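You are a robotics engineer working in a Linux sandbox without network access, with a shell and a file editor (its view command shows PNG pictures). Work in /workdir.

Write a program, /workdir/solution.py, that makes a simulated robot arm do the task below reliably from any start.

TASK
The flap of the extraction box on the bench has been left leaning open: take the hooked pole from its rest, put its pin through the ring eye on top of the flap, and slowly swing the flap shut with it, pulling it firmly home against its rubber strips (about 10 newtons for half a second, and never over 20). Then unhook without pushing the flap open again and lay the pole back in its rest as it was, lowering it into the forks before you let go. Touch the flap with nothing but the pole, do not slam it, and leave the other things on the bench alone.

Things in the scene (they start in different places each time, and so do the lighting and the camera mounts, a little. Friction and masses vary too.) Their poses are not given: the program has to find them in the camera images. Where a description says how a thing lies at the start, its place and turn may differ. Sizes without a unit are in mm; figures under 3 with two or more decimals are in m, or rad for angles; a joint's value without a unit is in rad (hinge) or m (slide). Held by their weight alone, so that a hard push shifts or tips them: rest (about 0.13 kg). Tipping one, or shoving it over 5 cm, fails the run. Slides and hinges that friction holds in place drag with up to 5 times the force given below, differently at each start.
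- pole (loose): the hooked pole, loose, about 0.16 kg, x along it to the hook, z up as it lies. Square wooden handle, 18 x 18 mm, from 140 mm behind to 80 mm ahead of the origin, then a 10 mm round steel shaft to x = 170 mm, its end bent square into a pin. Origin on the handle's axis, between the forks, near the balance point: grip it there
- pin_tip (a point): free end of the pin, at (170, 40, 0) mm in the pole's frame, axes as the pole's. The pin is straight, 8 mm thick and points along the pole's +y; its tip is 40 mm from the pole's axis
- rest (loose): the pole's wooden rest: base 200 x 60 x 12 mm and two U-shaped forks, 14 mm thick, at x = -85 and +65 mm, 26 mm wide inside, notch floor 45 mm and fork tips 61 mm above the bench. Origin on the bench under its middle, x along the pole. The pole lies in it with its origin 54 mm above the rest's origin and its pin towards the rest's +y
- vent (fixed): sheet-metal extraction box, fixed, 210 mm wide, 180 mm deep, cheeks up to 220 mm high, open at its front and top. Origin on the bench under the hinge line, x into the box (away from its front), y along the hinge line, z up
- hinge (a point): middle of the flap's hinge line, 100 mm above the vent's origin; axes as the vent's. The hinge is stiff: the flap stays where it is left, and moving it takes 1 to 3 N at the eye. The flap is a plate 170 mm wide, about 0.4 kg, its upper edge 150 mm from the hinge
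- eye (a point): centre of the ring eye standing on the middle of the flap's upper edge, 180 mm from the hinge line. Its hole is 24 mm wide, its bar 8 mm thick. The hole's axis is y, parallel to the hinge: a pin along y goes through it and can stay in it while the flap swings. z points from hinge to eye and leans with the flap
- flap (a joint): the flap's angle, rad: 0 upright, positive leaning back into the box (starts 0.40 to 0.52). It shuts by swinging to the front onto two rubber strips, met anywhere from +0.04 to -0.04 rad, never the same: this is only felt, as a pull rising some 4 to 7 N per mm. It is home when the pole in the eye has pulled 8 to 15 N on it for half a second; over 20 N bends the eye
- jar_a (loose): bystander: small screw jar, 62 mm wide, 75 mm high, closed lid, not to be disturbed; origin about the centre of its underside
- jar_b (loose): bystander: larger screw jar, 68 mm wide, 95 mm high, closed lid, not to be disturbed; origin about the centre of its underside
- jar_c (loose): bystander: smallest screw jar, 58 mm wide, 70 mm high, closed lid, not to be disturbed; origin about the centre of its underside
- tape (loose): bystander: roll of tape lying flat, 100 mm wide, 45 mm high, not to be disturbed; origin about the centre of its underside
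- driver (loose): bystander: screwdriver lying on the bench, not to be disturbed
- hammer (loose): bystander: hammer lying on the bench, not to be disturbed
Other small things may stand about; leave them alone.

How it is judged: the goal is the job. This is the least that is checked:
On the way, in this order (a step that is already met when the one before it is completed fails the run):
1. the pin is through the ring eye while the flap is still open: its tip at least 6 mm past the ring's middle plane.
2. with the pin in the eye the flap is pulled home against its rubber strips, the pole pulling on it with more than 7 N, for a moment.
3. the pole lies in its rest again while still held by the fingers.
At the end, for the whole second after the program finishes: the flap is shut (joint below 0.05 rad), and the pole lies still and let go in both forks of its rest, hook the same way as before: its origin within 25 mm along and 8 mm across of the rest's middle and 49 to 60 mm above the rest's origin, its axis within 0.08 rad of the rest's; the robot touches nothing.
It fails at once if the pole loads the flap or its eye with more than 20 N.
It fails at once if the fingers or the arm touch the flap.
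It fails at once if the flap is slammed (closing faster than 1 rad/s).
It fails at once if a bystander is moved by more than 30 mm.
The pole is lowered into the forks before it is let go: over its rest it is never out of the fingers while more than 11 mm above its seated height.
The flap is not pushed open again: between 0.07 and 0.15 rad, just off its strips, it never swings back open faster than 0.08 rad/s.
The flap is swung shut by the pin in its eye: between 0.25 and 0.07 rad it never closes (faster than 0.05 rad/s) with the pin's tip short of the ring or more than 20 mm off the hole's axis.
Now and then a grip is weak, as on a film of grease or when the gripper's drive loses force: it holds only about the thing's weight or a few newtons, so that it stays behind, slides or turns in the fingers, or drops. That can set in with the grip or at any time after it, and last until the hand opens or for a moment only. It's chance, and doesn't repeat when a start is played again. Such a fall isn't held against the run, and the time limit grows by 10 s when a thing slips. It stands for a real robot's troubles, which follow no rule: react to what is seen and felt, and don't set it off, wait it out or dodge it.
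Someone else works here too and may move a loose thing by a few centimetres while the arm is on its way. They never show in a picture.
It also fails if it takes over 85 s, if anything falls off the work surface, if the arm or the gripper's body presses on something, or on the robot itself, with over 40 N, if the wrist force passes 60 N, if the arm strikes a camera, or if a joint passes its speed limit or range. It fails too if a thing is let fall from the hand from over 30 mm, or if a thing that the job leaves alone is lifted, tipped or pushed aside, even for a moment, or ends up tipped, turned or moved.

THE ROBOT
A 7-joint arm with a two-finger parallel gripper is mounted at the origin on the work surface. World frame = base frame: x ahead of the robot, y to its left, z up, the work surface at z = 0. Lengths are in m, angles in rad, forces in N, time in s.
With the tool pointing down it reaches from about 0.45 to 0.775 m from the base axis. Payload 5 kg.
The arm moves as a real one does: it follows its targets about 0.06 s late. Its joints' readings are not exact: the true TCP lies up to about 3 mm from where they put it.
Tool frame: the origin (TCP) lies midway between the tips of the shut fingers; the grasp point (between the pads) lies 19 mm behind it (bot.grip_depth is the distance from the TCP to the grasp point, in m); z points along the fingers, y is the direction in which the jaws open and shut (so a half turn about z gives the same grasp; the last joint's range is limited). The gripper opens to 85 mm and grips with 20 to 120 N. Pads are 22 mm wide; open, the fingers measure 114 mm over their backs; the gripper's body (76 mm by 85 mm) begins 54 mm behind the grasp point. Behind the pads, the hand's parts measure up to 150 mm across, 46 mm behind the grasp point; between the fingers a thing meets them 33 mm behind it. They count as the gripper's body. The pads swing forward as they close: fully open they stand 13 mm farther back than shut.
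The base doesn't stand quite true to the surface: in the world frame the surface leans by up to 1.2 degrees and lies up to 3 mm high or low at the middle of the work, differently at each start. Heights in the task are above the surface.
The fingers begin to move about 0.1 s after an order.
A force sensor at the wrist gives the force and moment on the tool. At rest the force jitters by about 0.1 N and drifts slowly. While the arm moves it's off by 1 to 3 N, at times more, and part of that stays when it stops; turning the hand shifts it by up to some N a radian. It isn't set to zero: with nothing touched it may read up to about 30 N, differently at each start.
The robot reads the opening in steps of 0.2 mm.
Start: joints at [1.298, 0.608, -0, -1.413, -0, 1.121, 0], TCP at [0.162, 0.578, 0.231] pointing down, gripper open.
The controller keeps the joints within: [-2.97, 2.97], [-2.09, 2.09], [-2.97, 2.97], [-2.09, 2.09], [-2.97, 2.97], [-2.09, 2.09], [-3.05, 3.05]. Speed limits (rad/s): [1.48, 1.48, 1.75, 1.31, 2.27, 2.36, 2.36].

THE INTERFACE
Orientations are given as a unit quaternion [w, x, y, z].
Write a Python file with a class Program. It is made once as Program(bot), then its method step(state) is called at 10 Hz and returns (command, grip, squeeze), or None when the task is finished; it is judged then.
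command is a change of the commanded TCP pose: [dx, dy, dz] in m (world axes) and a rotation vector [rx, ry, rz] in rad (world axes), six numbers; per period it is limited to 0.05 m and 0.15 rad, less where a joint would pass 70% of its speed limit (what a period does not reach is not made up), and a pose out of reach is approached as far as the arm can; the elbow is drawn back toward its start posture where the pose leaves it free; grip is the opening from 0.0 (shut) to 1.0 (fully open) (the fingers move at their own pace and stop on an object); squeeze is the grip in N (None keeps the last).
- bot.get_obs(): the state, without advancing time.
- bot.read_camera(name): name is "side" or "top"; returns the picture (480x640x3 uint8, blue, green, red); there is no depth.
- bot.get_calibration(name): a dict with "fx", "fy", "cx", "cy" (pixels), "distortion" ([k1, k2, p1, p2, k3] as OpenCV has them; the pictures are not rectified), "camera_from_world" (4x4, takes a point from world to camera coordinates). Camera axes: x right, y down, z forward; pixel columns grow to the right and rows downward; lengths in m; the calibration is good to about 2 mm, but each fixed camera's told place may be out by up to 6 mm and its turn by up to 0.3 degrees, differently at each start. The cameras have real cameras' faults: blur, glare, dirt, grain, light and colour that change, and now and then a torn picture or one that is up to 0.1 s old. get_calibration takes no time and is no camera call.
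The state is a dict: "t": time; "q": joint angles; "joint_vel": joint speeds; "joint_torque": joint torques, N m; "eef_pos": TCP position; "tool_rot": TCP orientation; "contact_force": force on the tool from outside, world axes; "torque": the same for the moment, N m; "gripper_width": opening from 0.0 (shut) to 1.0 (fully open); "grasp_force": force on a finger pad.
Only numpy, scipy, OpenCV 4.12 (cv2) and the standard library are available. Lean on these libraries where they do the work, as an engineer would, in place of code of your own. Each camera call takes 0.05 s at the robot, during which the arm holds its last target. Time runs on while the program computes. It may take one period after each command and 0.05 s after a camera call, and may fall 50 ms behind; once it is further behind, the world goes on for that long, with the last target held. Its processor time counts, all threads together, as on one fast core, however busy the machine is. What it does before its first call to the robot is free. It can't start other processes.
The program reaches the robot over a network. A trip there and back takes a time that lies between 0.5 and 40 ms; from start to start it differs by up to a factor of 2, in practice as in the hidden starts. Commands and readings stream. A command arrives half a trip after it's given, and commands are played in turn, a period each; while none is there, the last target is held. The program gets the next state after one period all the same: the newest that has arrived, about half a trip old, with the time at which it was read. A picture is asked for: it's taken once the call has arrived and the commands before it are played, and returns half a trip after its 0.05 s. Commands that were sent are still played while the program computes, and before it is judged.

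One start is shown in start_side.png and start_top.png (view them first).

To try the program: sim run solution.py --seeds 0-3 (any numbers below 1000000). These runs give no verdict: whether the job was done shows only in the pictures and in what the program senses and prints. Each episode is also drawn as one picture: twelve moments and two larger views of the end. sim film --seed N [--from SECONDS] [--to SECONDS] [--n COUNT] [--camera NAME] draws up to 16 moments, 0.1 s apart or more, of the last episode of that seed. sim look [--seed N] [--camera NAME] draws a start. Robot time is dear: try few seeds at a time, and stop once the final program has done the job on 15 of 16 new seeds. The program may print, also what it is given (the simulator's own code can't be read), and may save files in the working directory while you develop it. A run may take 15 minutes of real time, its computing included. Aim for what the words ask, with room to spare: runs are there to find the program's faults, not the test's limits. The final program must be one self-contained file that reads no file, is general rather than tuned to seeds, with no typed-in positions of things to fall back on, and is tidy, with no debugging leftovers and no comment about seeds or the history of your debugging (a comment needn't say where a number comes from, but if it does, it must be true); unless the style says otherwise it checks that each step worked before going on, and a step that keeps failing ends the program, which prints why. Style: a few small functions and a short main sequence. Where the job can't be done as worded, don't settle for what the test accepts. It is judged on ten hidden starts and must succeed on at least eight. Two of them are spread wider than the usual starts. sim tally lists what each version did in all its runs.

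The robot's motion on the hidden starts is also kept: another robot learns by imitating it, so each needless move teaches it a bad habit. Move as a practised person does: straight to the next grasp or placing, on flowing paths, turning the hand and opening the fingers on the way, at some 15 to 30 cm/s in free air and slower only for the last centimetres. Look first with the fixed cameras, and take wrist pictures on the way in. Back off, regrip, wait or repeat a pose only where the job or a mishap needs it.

View /workdir/start_side.png

View /workdir/start_top.png

```bash
cd /workdir; ls -la; sim --help; sim run --help; sim look --help; sim film --help; nproc; python3 -c "import cv2,scipy,numpy;print(cv2.__version__,scipy.__version__,numpy.__version__)"; pip list 2>/dev/null
```

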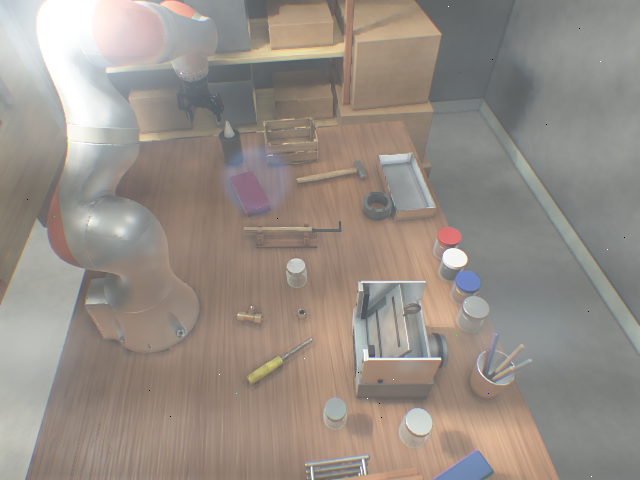

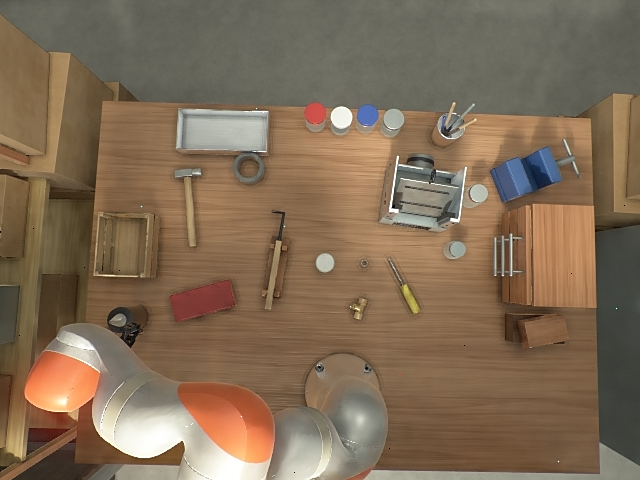

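```text
total 672
drwxr-xr-x  3 agent agent   4096 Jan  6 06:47 .
drwxr-xr-x 23 root  root    4096 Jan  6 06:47 ..
drwxr-xr-x  2 agent agent   4096 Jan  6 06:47 pics
-rw-r--r--  1 agent agent 298539 Jan  1  1970 start_side.png
-rw-r--r--  1 agent agent 375817 Jan  1  1970 start_top.png
usage: sim [-h] {run,look,film,tally} ...

positional arguments:
  {run,look,film,tally}

options:
  -h, --help            show this help message and exit
usage: sim run [-h] [--seeds SEEDS] [--film] program

positional arguments:
  program

options:
  -h, --help     show this help message and exit
  --seeds SEEDS
  --film
usage: sim look [-h] [--seed SEED] [--camera CAMERA]

options:
  -h, --help       show this help message and exit
  --seed SEED
  --camera CAMERA
usage: sim film [-h] [--seed SEED] [--from START] [--to STOP] [--n N]
                [--camera CAMERA]

options:
  -h, --help       show this help message and exit
  --seed SEED
  --from START
  --to STOP
  --n N
  --camera CAMERA
4
4.12.0 1.16.1 2.3.5
```

```bash
cd /workdir; sim tally; for s in 1 2 3; do sim look --seed $s; done; ls -la pics; python3 -c "
import cv2,numpy as np
a=cv2.imread('start_top.png');b=cv2.imread('start_side.png')
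f=lambda i:cv2.resize(i,None,fx=5,fy=5,interpolation=cv2.INTER_CUBIC)
cv2.imwrite('z.png',np.vstack([np.hstack([f(a[195:325,210:350]),f(a[125:255,355:495])]),np.hstack([f(b[170:300,220:360]),f(b[275:405,325:465])])]))"
```

View /workdir/z.png

```text
no runs yet
picture: /workdir/pics/look_1.png
picture: /workdir/pics/look_2.png
picture: /workdir/pics/look_3.png
total 1200
drwxr-xr-x 2 agent agent   4096 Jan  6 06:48 .
drwxr-xr-x 3 agent agent   4096 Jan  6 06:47 ..
-rw-r--r-- 1 agent agent 411734 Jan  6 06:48 look_1.png
-rw-r--r-- 1 agent agent 342754 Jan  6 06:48 look_2.png
-rw-r--r-- 1 agent agent 460641 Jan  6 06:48 look_3.png
```

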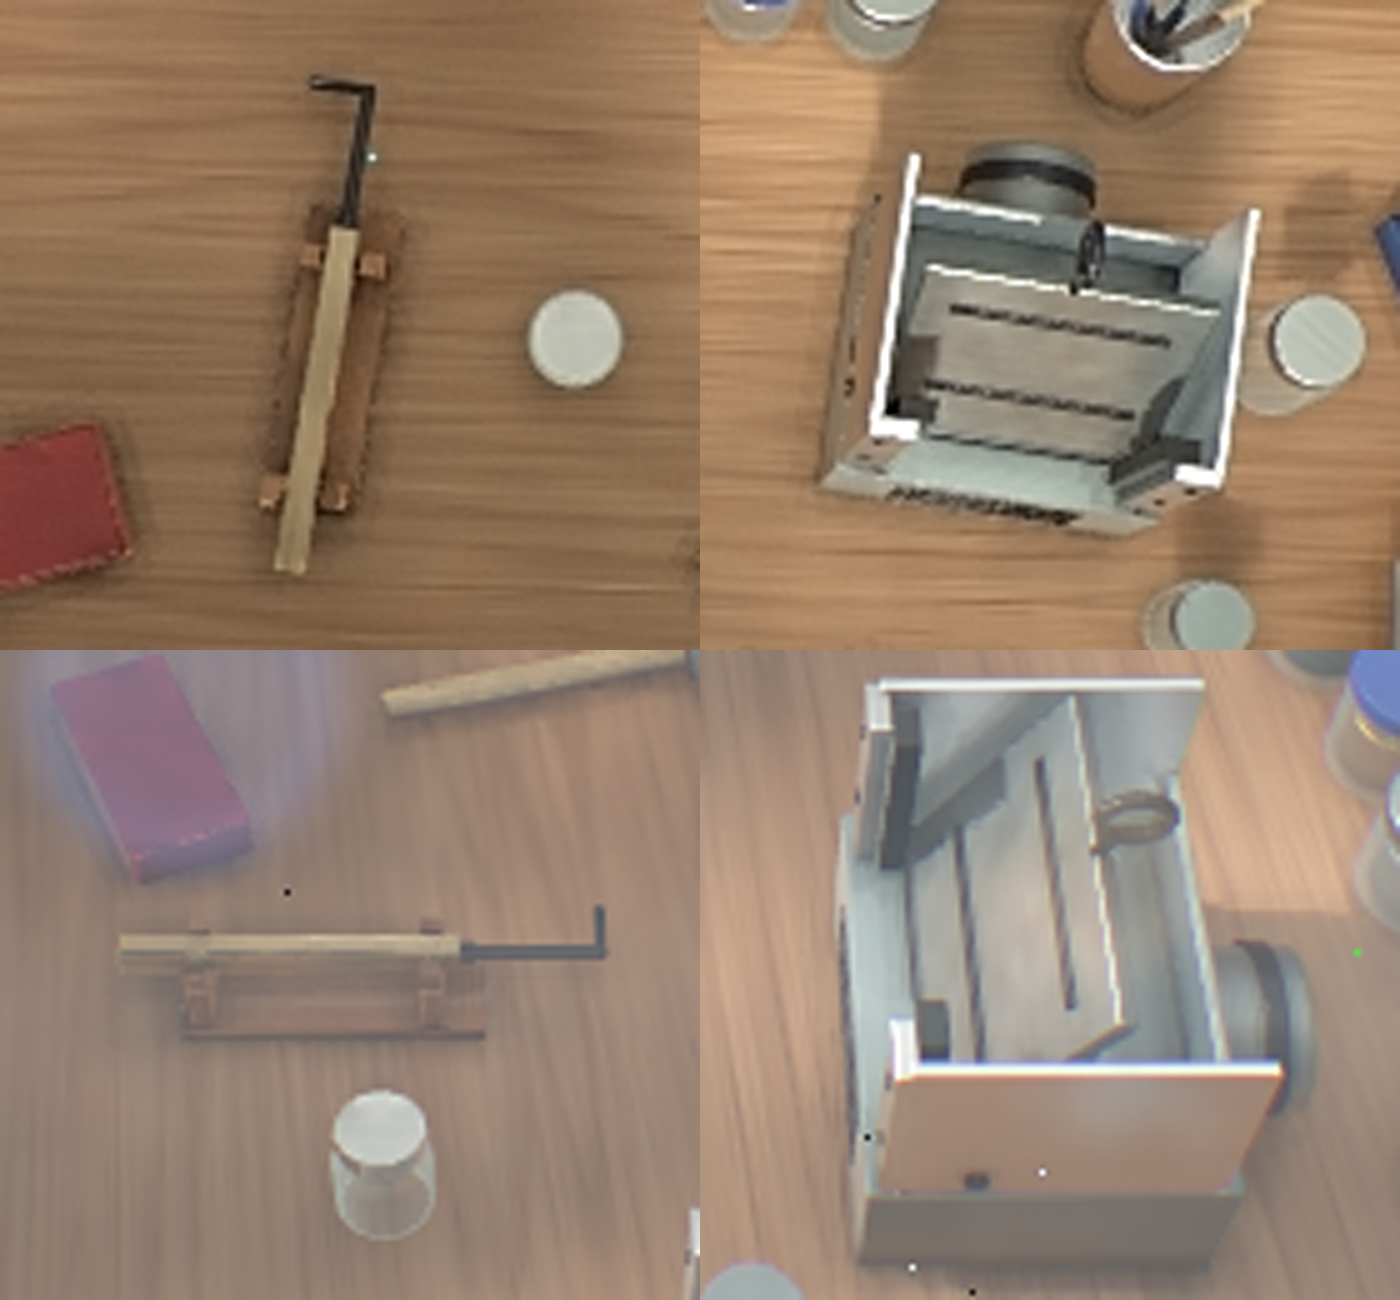

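View /workdir/pics/look_1.png

View /workdir/pics/look_2.png

View /workdir/pics/look_3.png

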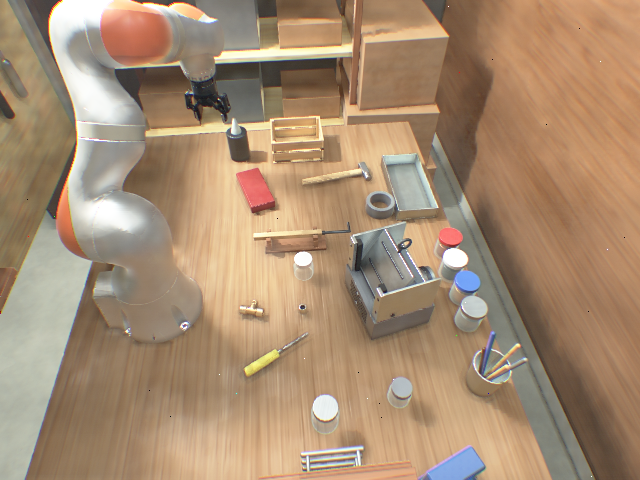

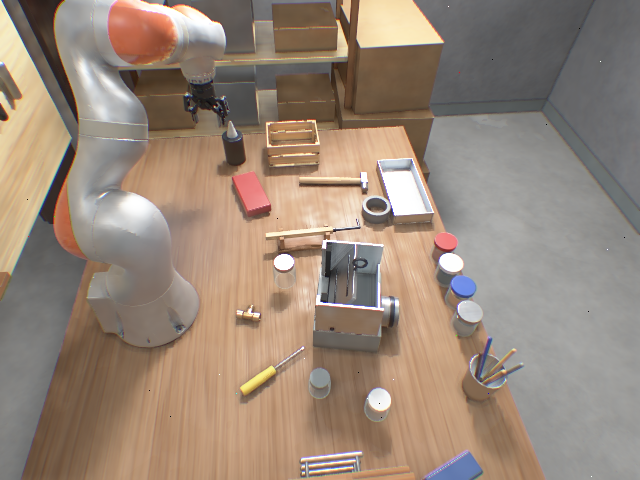

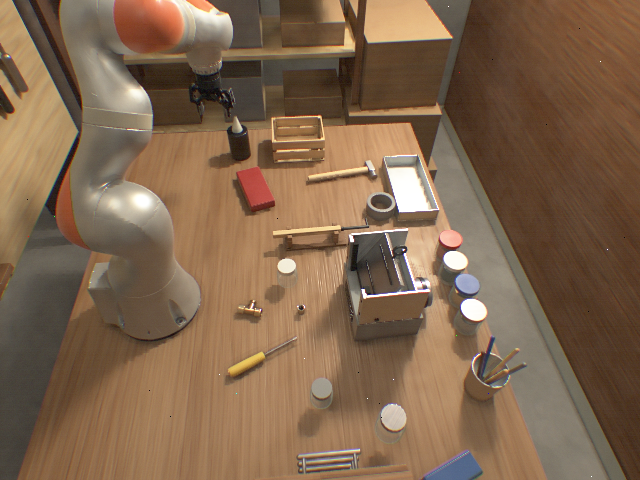

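```bash
cd /workdir; mkdir -p data; cat > grab.py <<'E'
import numpy as np, pickle, glob
class Program:
    def __init__(s,bot):
        s.bot=bot
    def step(s,st):
        b=s.bot
        d={'state':st,'cal':{n:b.get_calibration(n) for n in('top','side')},'img':{'top':[],'side':[]}}
        for k in range(3):
            for n in('top','side'): d['img'][n].append(b.read_camera(n))
        k=len(glob.glob('/workdir/data/g*.pkl'))
        pickle.dump(d,open('/workdir/data/g%02d.pkl'%k,'wb'))
        print(k,b.get_obs()['t'])
        if k==0: print(st,d['cal'],b.grip_depth,[a for a in dir(b) if a[0]!='_'])
        return None
E
time sim run grab.py --seeds 0-0; ls data; time sim run grab.py --seeds 1-3; ls data pics
```

```text
seed 0: ran (1.74 s)
  peaks (forces smoothed over 0.04 s; joint_speed as a share of its limit): {'wrist_N': 0.04, 'joint_speed': 0.0}
  printed:
    0 0.4333
    {'t': 0.0, 'q': array([ 1.29799081e+00,  6.07795054e-01,  1.75280589e-05, -1.41319624e+00,
           -6.04626238e-08,  1.12057580e+00,  1.71394291e-05]), 'joint_vel': array([-0.00133563, -0.00058644, -0.00092984,  0.00020968,  0.0005757 ,
            0.00373833,  0.0002611 ]), 'joint_torque': array([-2.73948727e-01, -5.84782404e+01, -6.01732873e-01,  2.38018012e+01,
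           -6.59983261e-01,  3.47915031e-02,  5.67984480e-02]), 'eef_pos': array([0.16165028, 0.5778113 , 0.23132542]), 'tool_rot': array([-1.16882972e-05,  7.96692188e-01,  6.04385272e-01,  7.17125209e-06]), 'contact_force': array([  4.71735047,   8.85653074, -14.8212786 ]), 'torque': array([ 0.22400731, -0.28390286, -0.10088961]), 'grasp_force': 0.0, 'gripper_width': 1.0000585480093676} {'top': {'fx': 431.4, 'fy': 430.9333333333333, 'cx': 329.1466666666667, 'cy': 240.1, 'distortion': array([-5.457e-02,  6.415e-02,  2.800e-04, -1.000e-05, -2.073e-02]), 'camera_from_world': array([[ 0.01105102, -0.99987597, -0.01122141,  0.05166461],
           [-0.99381509, -0.00974258, -0.11061935,  0.50358955],
           [ 0.1104963 ,  0.01237446, -0.9937995 ,  1.36507241],
           [ 0.        ,  0.        ,  0.        ,  1.        ]])}, 'side': {'fx': 425.21, 'fy': 425.21, 'cx': 317.53, 'cy': 238.465, 'distortion': array([0., 0., 0., 0., 0.]), 'camera_from_world': array([[ 0.98952148, -0.14381585, -0.01281595, -0.47269097],
           [-0.11793185, -0.75382354, -0.64640711,  0.20723802],
           [ 0.08330262,  0.64114513, -0.76288505,  1.2604463 ],
           [ 0.        ,  0.        ,  0.        ,  1.        ]])}} 0.0187 ['PlanningError', 'get_calibration', 'get_obs', 'grip_depth', 'read_camera']
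1 run
g00.pkl
seed 1: ran (1.75 s)
  peaks (forces smoothed over 0.04 s; joint_speed as a share of its limit): {'wrist_N': 0.02, 'joint_speed': 0.0}
  printed:
    2 0.4417
seed 2: ran (1.74 s)
  peaks (forces smoothed over 0.04 s; joint_speed as a share of its limit): {'wrist_N': 0.02, 'joint_speed': 0.0}
  printed:
    1 0.4333
seed 3: ran (1.75 s)
  peaks (forces smoothed over 0.04 s; joint_speed as a share of its limit): {'wrist_N': 0.03, 'joint_speed': 0.0}
  printed:
    3 0.4417
3 run
data:
g00.pkl
g01.pkl
g02.pkl
g03.pkl

pics:
look_1.png
look_2.png
look_3.png

real	0m8.123s
user	0m0.031s
sys	0m0.009s

real	0m8.051s
user	0m0.030s
sys	0m0.004s
```

```bash
cd /workdir; mv data/g01.pkl data/t; mv data/g02.pkl data/g01.pkl; mv data/t data/g02.pkl; for s in $(seq 4 19); do sim run grab.py --seeds $s | head -1; done; ls data; cat > com.py <<'E'
import pickle,glob,cv2,numpy as np
def load(k): return pickle.load(open('/workdir/data/g%02d.pkl'%k,'rb'))
def proj(c,P):
    T=c['camera_from_world'];K=np.array([[c['fx'],0,c['cx']],[0,c['fy'],c['cy']],[0,0,1]])
    return cv2.projectPoints(np.asarray(P,float).reshape(-1,3),cv2.Rodrigues(T[:3,:3])[0],T[:3,3],K,np.asarray(c['distortion'],float))[0].reshape(-1,2)
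def tile(L,n):
    while len(L)%n: L.append(np.zeros_like(L[0]))
    return np.vstack([np.hstack(L[i:i+n]) for i in range(0,len(L),n)])
E
python3 -c "
from com import *
D=[load(k) for k in range(20)]
cv2.imwrite('a.png',tile([d['img']['top'][0][90:350,190:530] for d in D],5))
cv2.imwrite('b.png',tile([d['img']['side'][0][170:430,200:540] for d in D],5))
for d in D[:6]:
  print([np.linalg.inv(d['cal'][n]['camera_from_world'])[:3,3].round(3) for n in ('top','side')],d['cal']['top']['fx'])
"
```

View /workdir/a.png

View /workdir/b.png

```text
seed 4: ran (1.78 s)
seed 5: ran (1.8 s)
seed 6: ran (1.78 s)
seed 7: ran (1.81 s)
seed 8: ran (1.82 s)
seed 9: ran (1.73 s)
seed 10: ran (1.73 s)
seed 11: ran (1.77 s)
seed 12: ran (1.8 s)
seed 13: ran (1.82 s)
seed 14: ran (1.79 s)
seed 15: ran (1.75 s)
seed 16: ran (1.74 s)
seed 17: ran (1.82 s)
seed 18: ran (1.84 s)
seed 19: ran (1.75 s)
g00.pkl
g01.pkl
g02.pkl
g03.pkl
g04.pkl
g05.pkl
g06.pkl
g07.pkl
g08.pkl
g09.pkl
g10.pkl
g11.pkl
g12.pkl
g13.pkl
g14.pkl
g15.pkl
g16.pkl
g17.pkl
g18.pkl
g19.pkl
[array([0.349, 0.04 , 1.413]), array([ 0.387, -0.72 ,  1.089])] 431.4
[array([0.371, 0.078, 1.394]), array([ 0.421, -0.709,  1.093])] 431.4
[array([0.341, 0.028, 1.392]), array([ 0.384, -0.715,  1.088])] 431.4
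[array([0.346, 0.036, 1.421]), array([ 0.383, -0.703,  1.08 ])] 431.4
[array([0.381, 0.052, 1.42 ]), array([ 0.393, -0.695,  1.096])] 431.4
[array([0.352, 0.031, 1.423]), array([ 0.394, -0.73 ,  1.095])] 431.4
```

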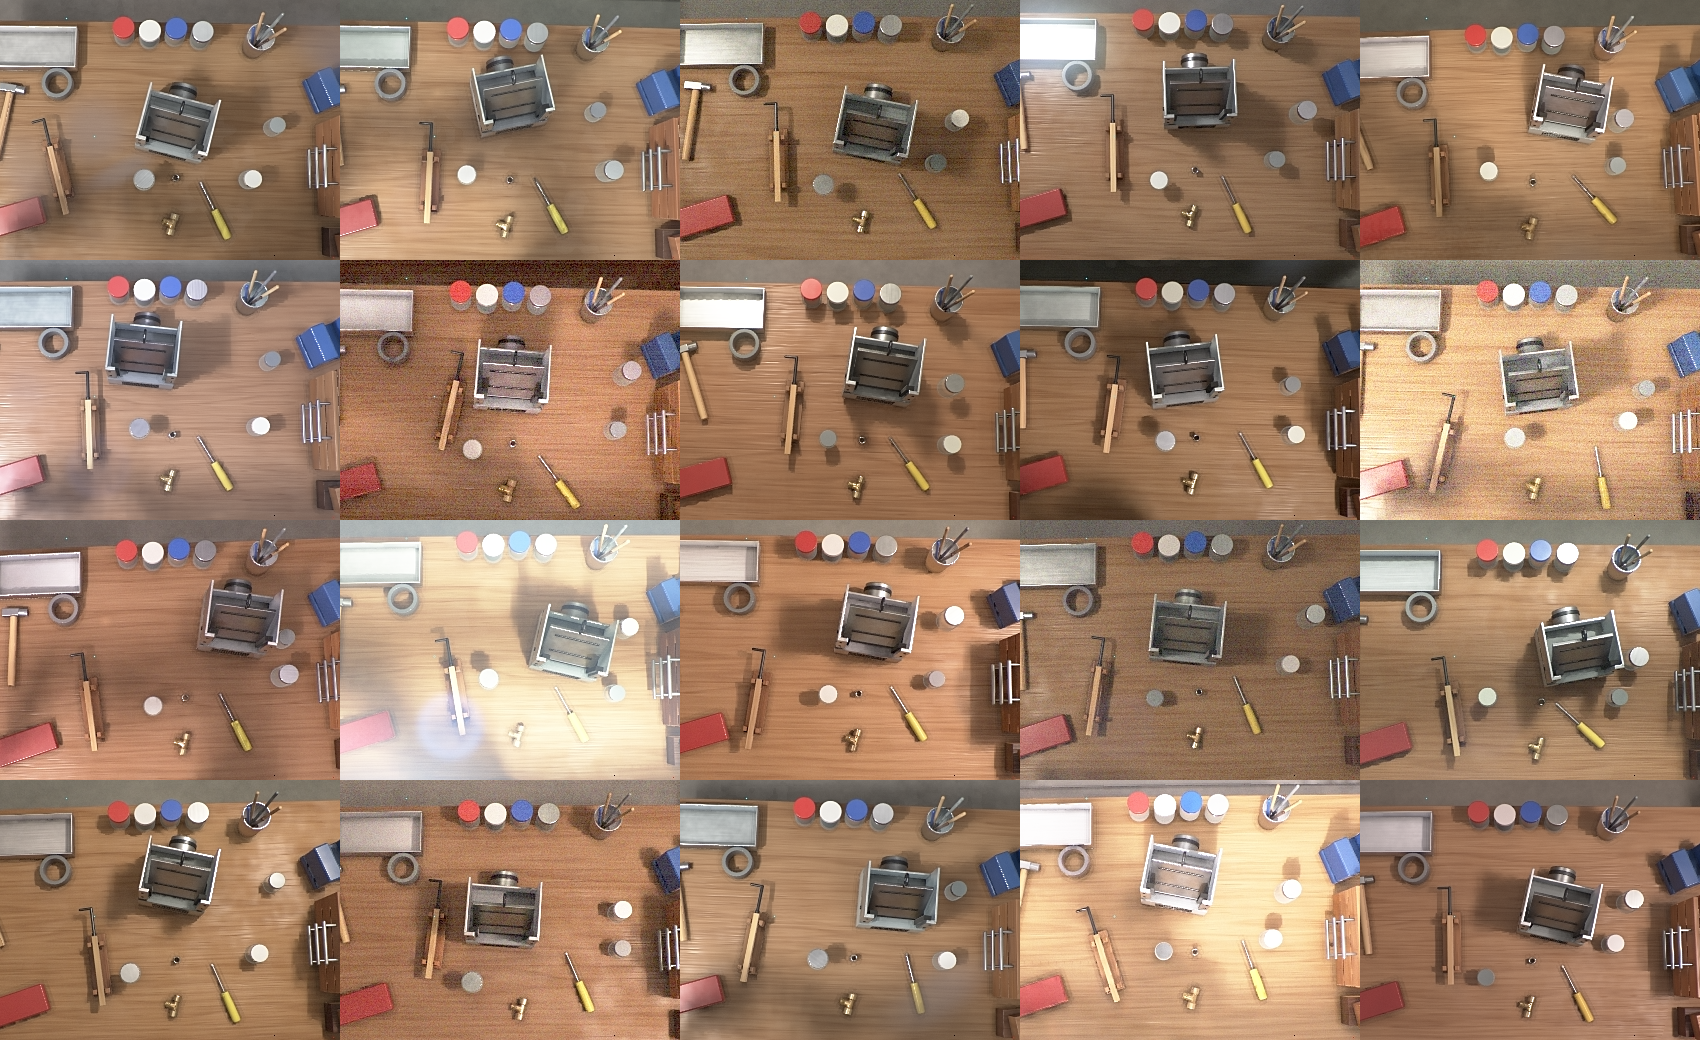

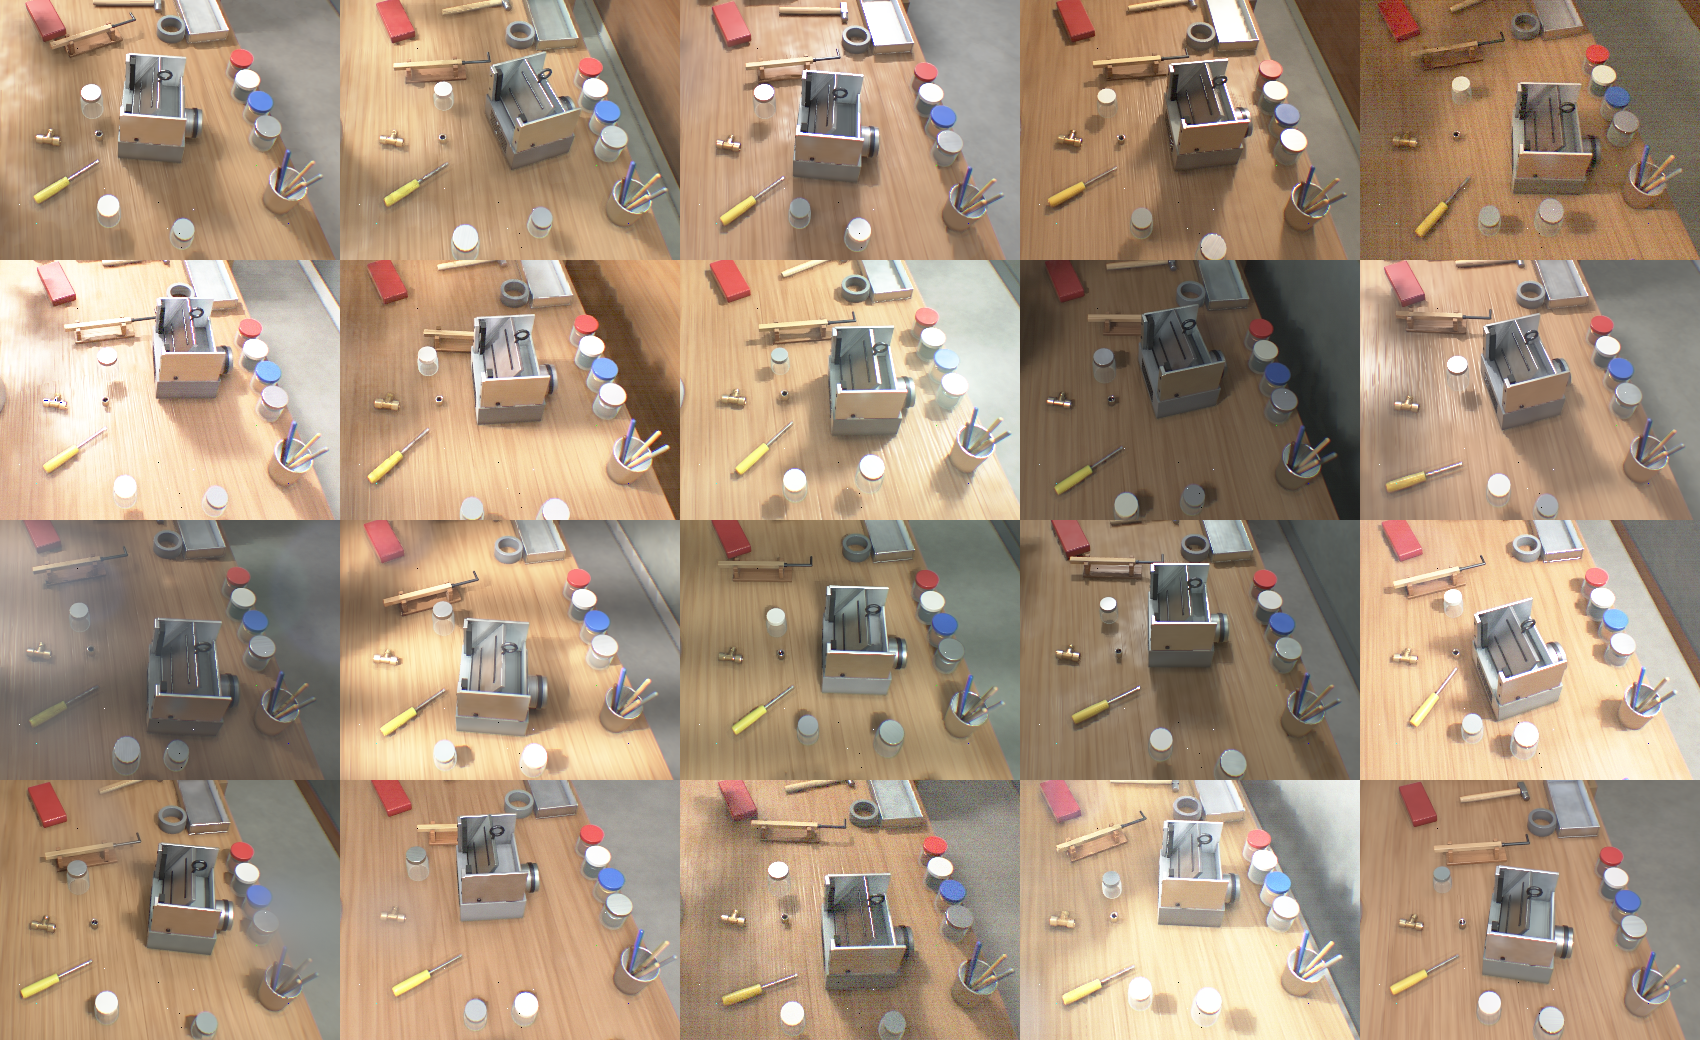

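```bash
cd /workdir; cat >> com.py <<'E'
def avg(d,n): return np.mean(d['img'][n],0).astype(np.uint8)
def zoom(im,c,h=55,s=8):
    M=np.array([[1/s,0,c[0]-h],[0,1/s,c[1]-h]])
    return cv2.warpAffine(im,M,(2*h*s,2*h*s),flags=cv2.INTER_CUBIC|cv2.WARP_INVERSE_MAP)
def ray(c,uv):
    T=np.linalg.inv(c['camera_from_world']);K=np.array([[c['fx'],0,c['cx']],[0,c['fy'],c['cy']],[0,0,1]])
    p=cv2.undistortPoints(np.array([[uv]],float),K,np.asarray(c['distortion'],float))[0,0]
    return T[:3,3],T[:3,:3]@[*p,1]
def onz(c,uv,z):
    o,d=ray(c,uv);return o+d*(z-o[2])/d[2]
E
python3 -c "
from com import *
d=load(14);e=load(12)
cv2.imwrite('z.png',tile([zoom(avg(d,'top'),(410,215)),zoom(avg(d,'side'),(360,310),h=55+0),zoom(avg(e,'top'),(388,190)),zoom(avg(e,'side'),(383,290))],2))
"
```

View /workdir/z.png

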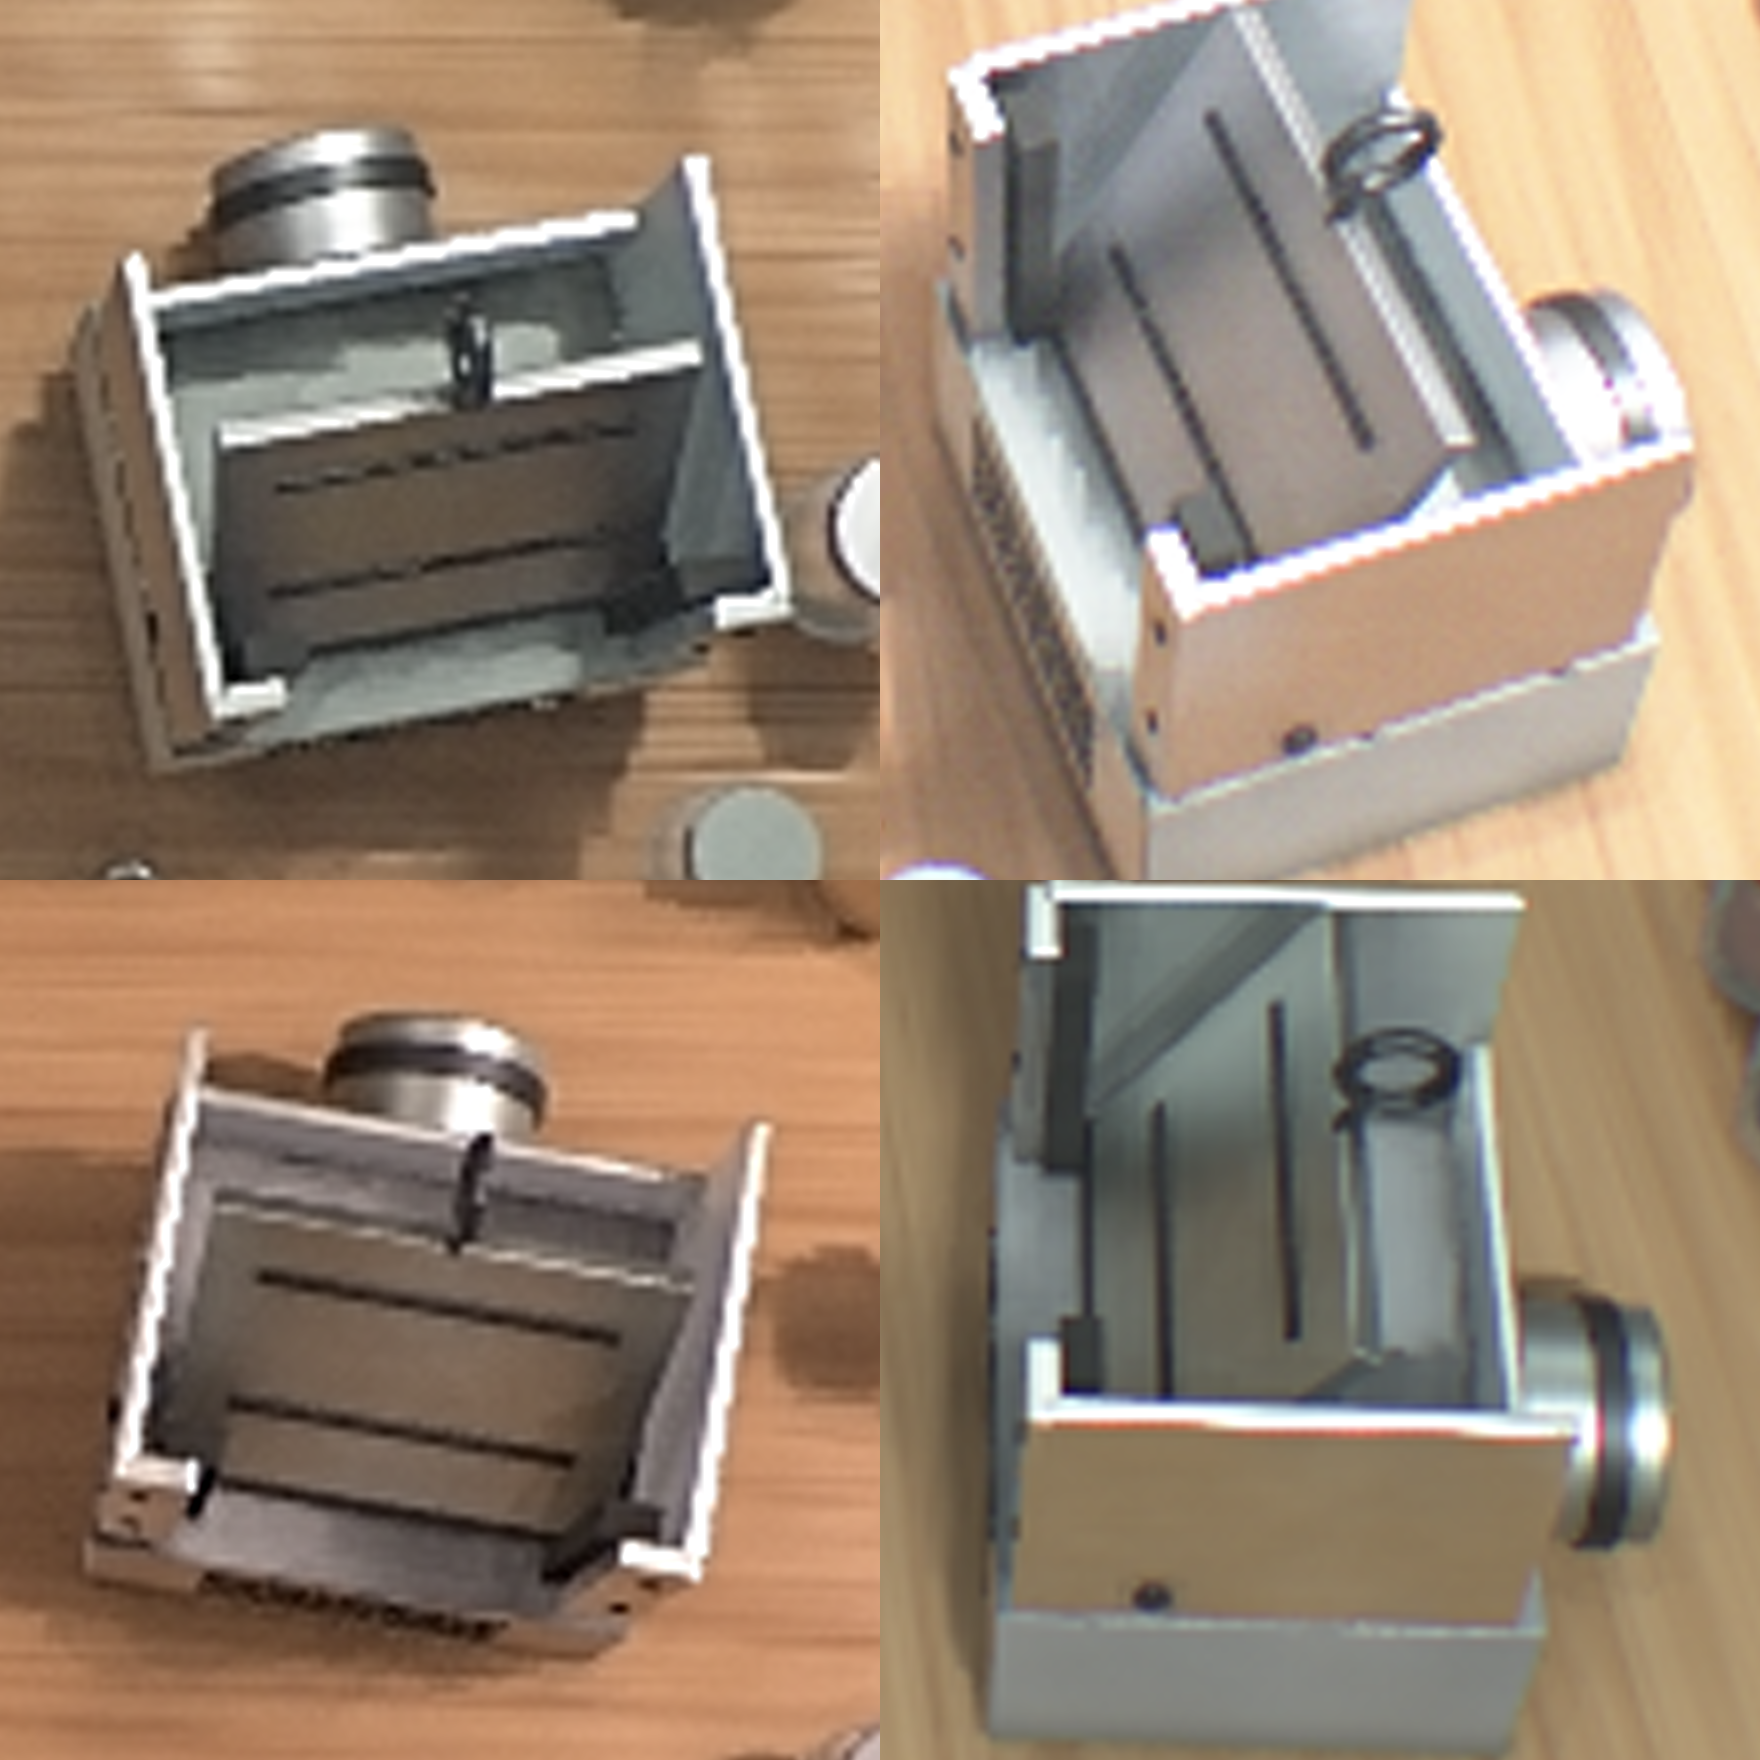

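```bash
cd /workdir; cat > tri.py <<'E'
from com import *
from scipy.optimize import least_squares
np.set_printoptions(precision=4,suppress=True)
e=load(12)
t=lambda x,y:(388-55+x/8,190-55+(y-880)/8)
s=lambda x,y:(383-55+(x-880)/8,290-55+(y-880)/8)
pts={'cheekL_rear':(t(198,1030),s(1524,904)),'cheekL_front':(t(125,1470),s(1042,890)),'cheekR_rear':(t(762,1125),s(1578,1427)),'cheekR_front':(t(690,1565),s(1044,1413)),
'postL':(t(195,1478),s(1044,957)),'postR':(t(622,1555),s(1045,1343)),'rearL':(t(203,1095),s(1478,1045)),
'slot1L':(t(258,1277),s(1277,1000)),'slot1R':(t(620,1340),s(1293,1340)),'slot2L':(t(230,1403),s(1158,1103)),'ring':(t(470,1185),s(1398,1070)),'stem':(t(455,1250),s(1342,1122)),'flapR':(t(695,1285),s(1365,1355)),'hingeL':(t(205,1480),s(1087,1150))}
R={}
for k,(a,b) in pts.items():
    r=least_squares(lambda p:np.r_[proj(e['cal']['top'],p)[0]-a,proj(e['cal']['side'],p)[0]-b],[.6,0,.2]);R[k]=r.x;print(k,r.x,r.fun)
R['bolt']=None
ex=R['cheekL_rear']+R['cheekR_rear']-R['cheekL_front']-R['cheekR_front'];ex/=np.linalg.norm(ex)
ey=R['cheekL_rear']-R['cheekR_rear']+R['cheekL_front']-R['cheekR_front'];ey-=ex*(ex@ey);ey/=np.linalg.norm(ey)
M=np.array([ex,ey,np.cross(ex,ey)]);o=(R['cheekL_front']+R['cheekR_front'])/2
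print(M,o)
for k in pts: print(k,M@(R[k]-o)+[0,0,.22])
for nm,uv in dict(bolt=s(1152,1597),bf=s(990,1735),br=s(1520,1750),tf=s(998,1612),tr=s(1545,1632)).items():
    c,d=ray(e['cal']['side'],uv);c=M@(c-o)+[0,0,.22];d=M@d;print(nm,c+d*(-.105-c[1])/d[1])
E
python3 tri.py
```

```text
cheekL_rear [ 0.7142 -0.0039  0.2182] [ 0.0175 -0.2704 -0.2492  0.0616]
cheekL_front [0.5553 0.0208 0.2175] [-0.0013  0.096   0.0913 -0.0185]
cheekR_rear [ 0.6813 -0.2024  0.2213] [-0.0018  0.0297  0.0245 -0.0059]
cheekR_front [ 0.5248 -0.1762  0.215 ] [-0.0006  0.1964  0.167  -0.0324]
postL [ 0.5529 -0.0039  0.2129] [-0.0043  0.3459  0.3245 -0.0656]
postR [ 0.5285 -0.1524  0.2154] [ 0.     -0.0024 -0.002   0.0004]
rearL [ 0.7097 -0.0109  0.1481] [-0.0184  0.325   0.2967 -0.0713]
slot1L [ 0.6272 -0.0262  0.2073] [ 0.     -0.0007 -0.0007  0.0001]
slot1R [ 0.6066 -0.1544  0.2058] [-0.0031  0.0988  0.0845 -0.0184]
slot2L [ 0.5938 -0.0215  0.1462] [-0.0042  0.197   0.1809 -0.038 ]
ring [ 0.6466 -0.0934  0.2586] [-0.0207  0.423   0.3747 -0.0871]
stem [ 0.632  -0.0924  0.2308] [-0.0019  0.0471  0.0417 -0.0094]
flapR [ 0.6211 -0.1759  0.2302] [-0.002   0.0506  0.0426 -0.0095]
hingeL [ 0.5718 -0.0151  0.111 ] [ 0.0002 -0.0175 -0.0161  0.0033]
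[[ 0.987  -0.1591  0.022 ]
 [ 0.1592  0.9872 -0.0018]
 [-0.0215  0.0053  0.9998]] [ 0.54   -0.0777  0.2162]
cheekL_rear [0.1602 0.1006 0.2186]
cheekL_front [-0.0006  0.0997  0.2214]
cheekR_rear [ 0.1594 -0.1006  0.2214]
cheekR_front [ 0.0006 -0.0997  0.2186]
postL [0.0009 0.075  0.2168]
postR [ 0.0005 -0.0756  0.219 ]
rearL [0.1553 0.0931 0.1486]
slot1L [0.0777 0.0648 0.2094]
slot1R [ 0.0777 -0.0651  0.2078]
slot2L [0.0426 0.0642 0.1491]
ring [0.1086 0.0015 0.26  ]
stem [0.0934 0.0002 0.2325]
flapR [ 0.096  -0.084   0.2317]
hingeL [0.0191 0.0671 0.1144]
bolt [ 0.0393 -0.105   0.1109]
bf [-0.0106 -0.105   0.0018]
br [ 0.1735 -0.105   0.0047]
tf [-0.0103 -0.105   0.0965]
tr [ 0.1683 -0.105   0.0953]
```

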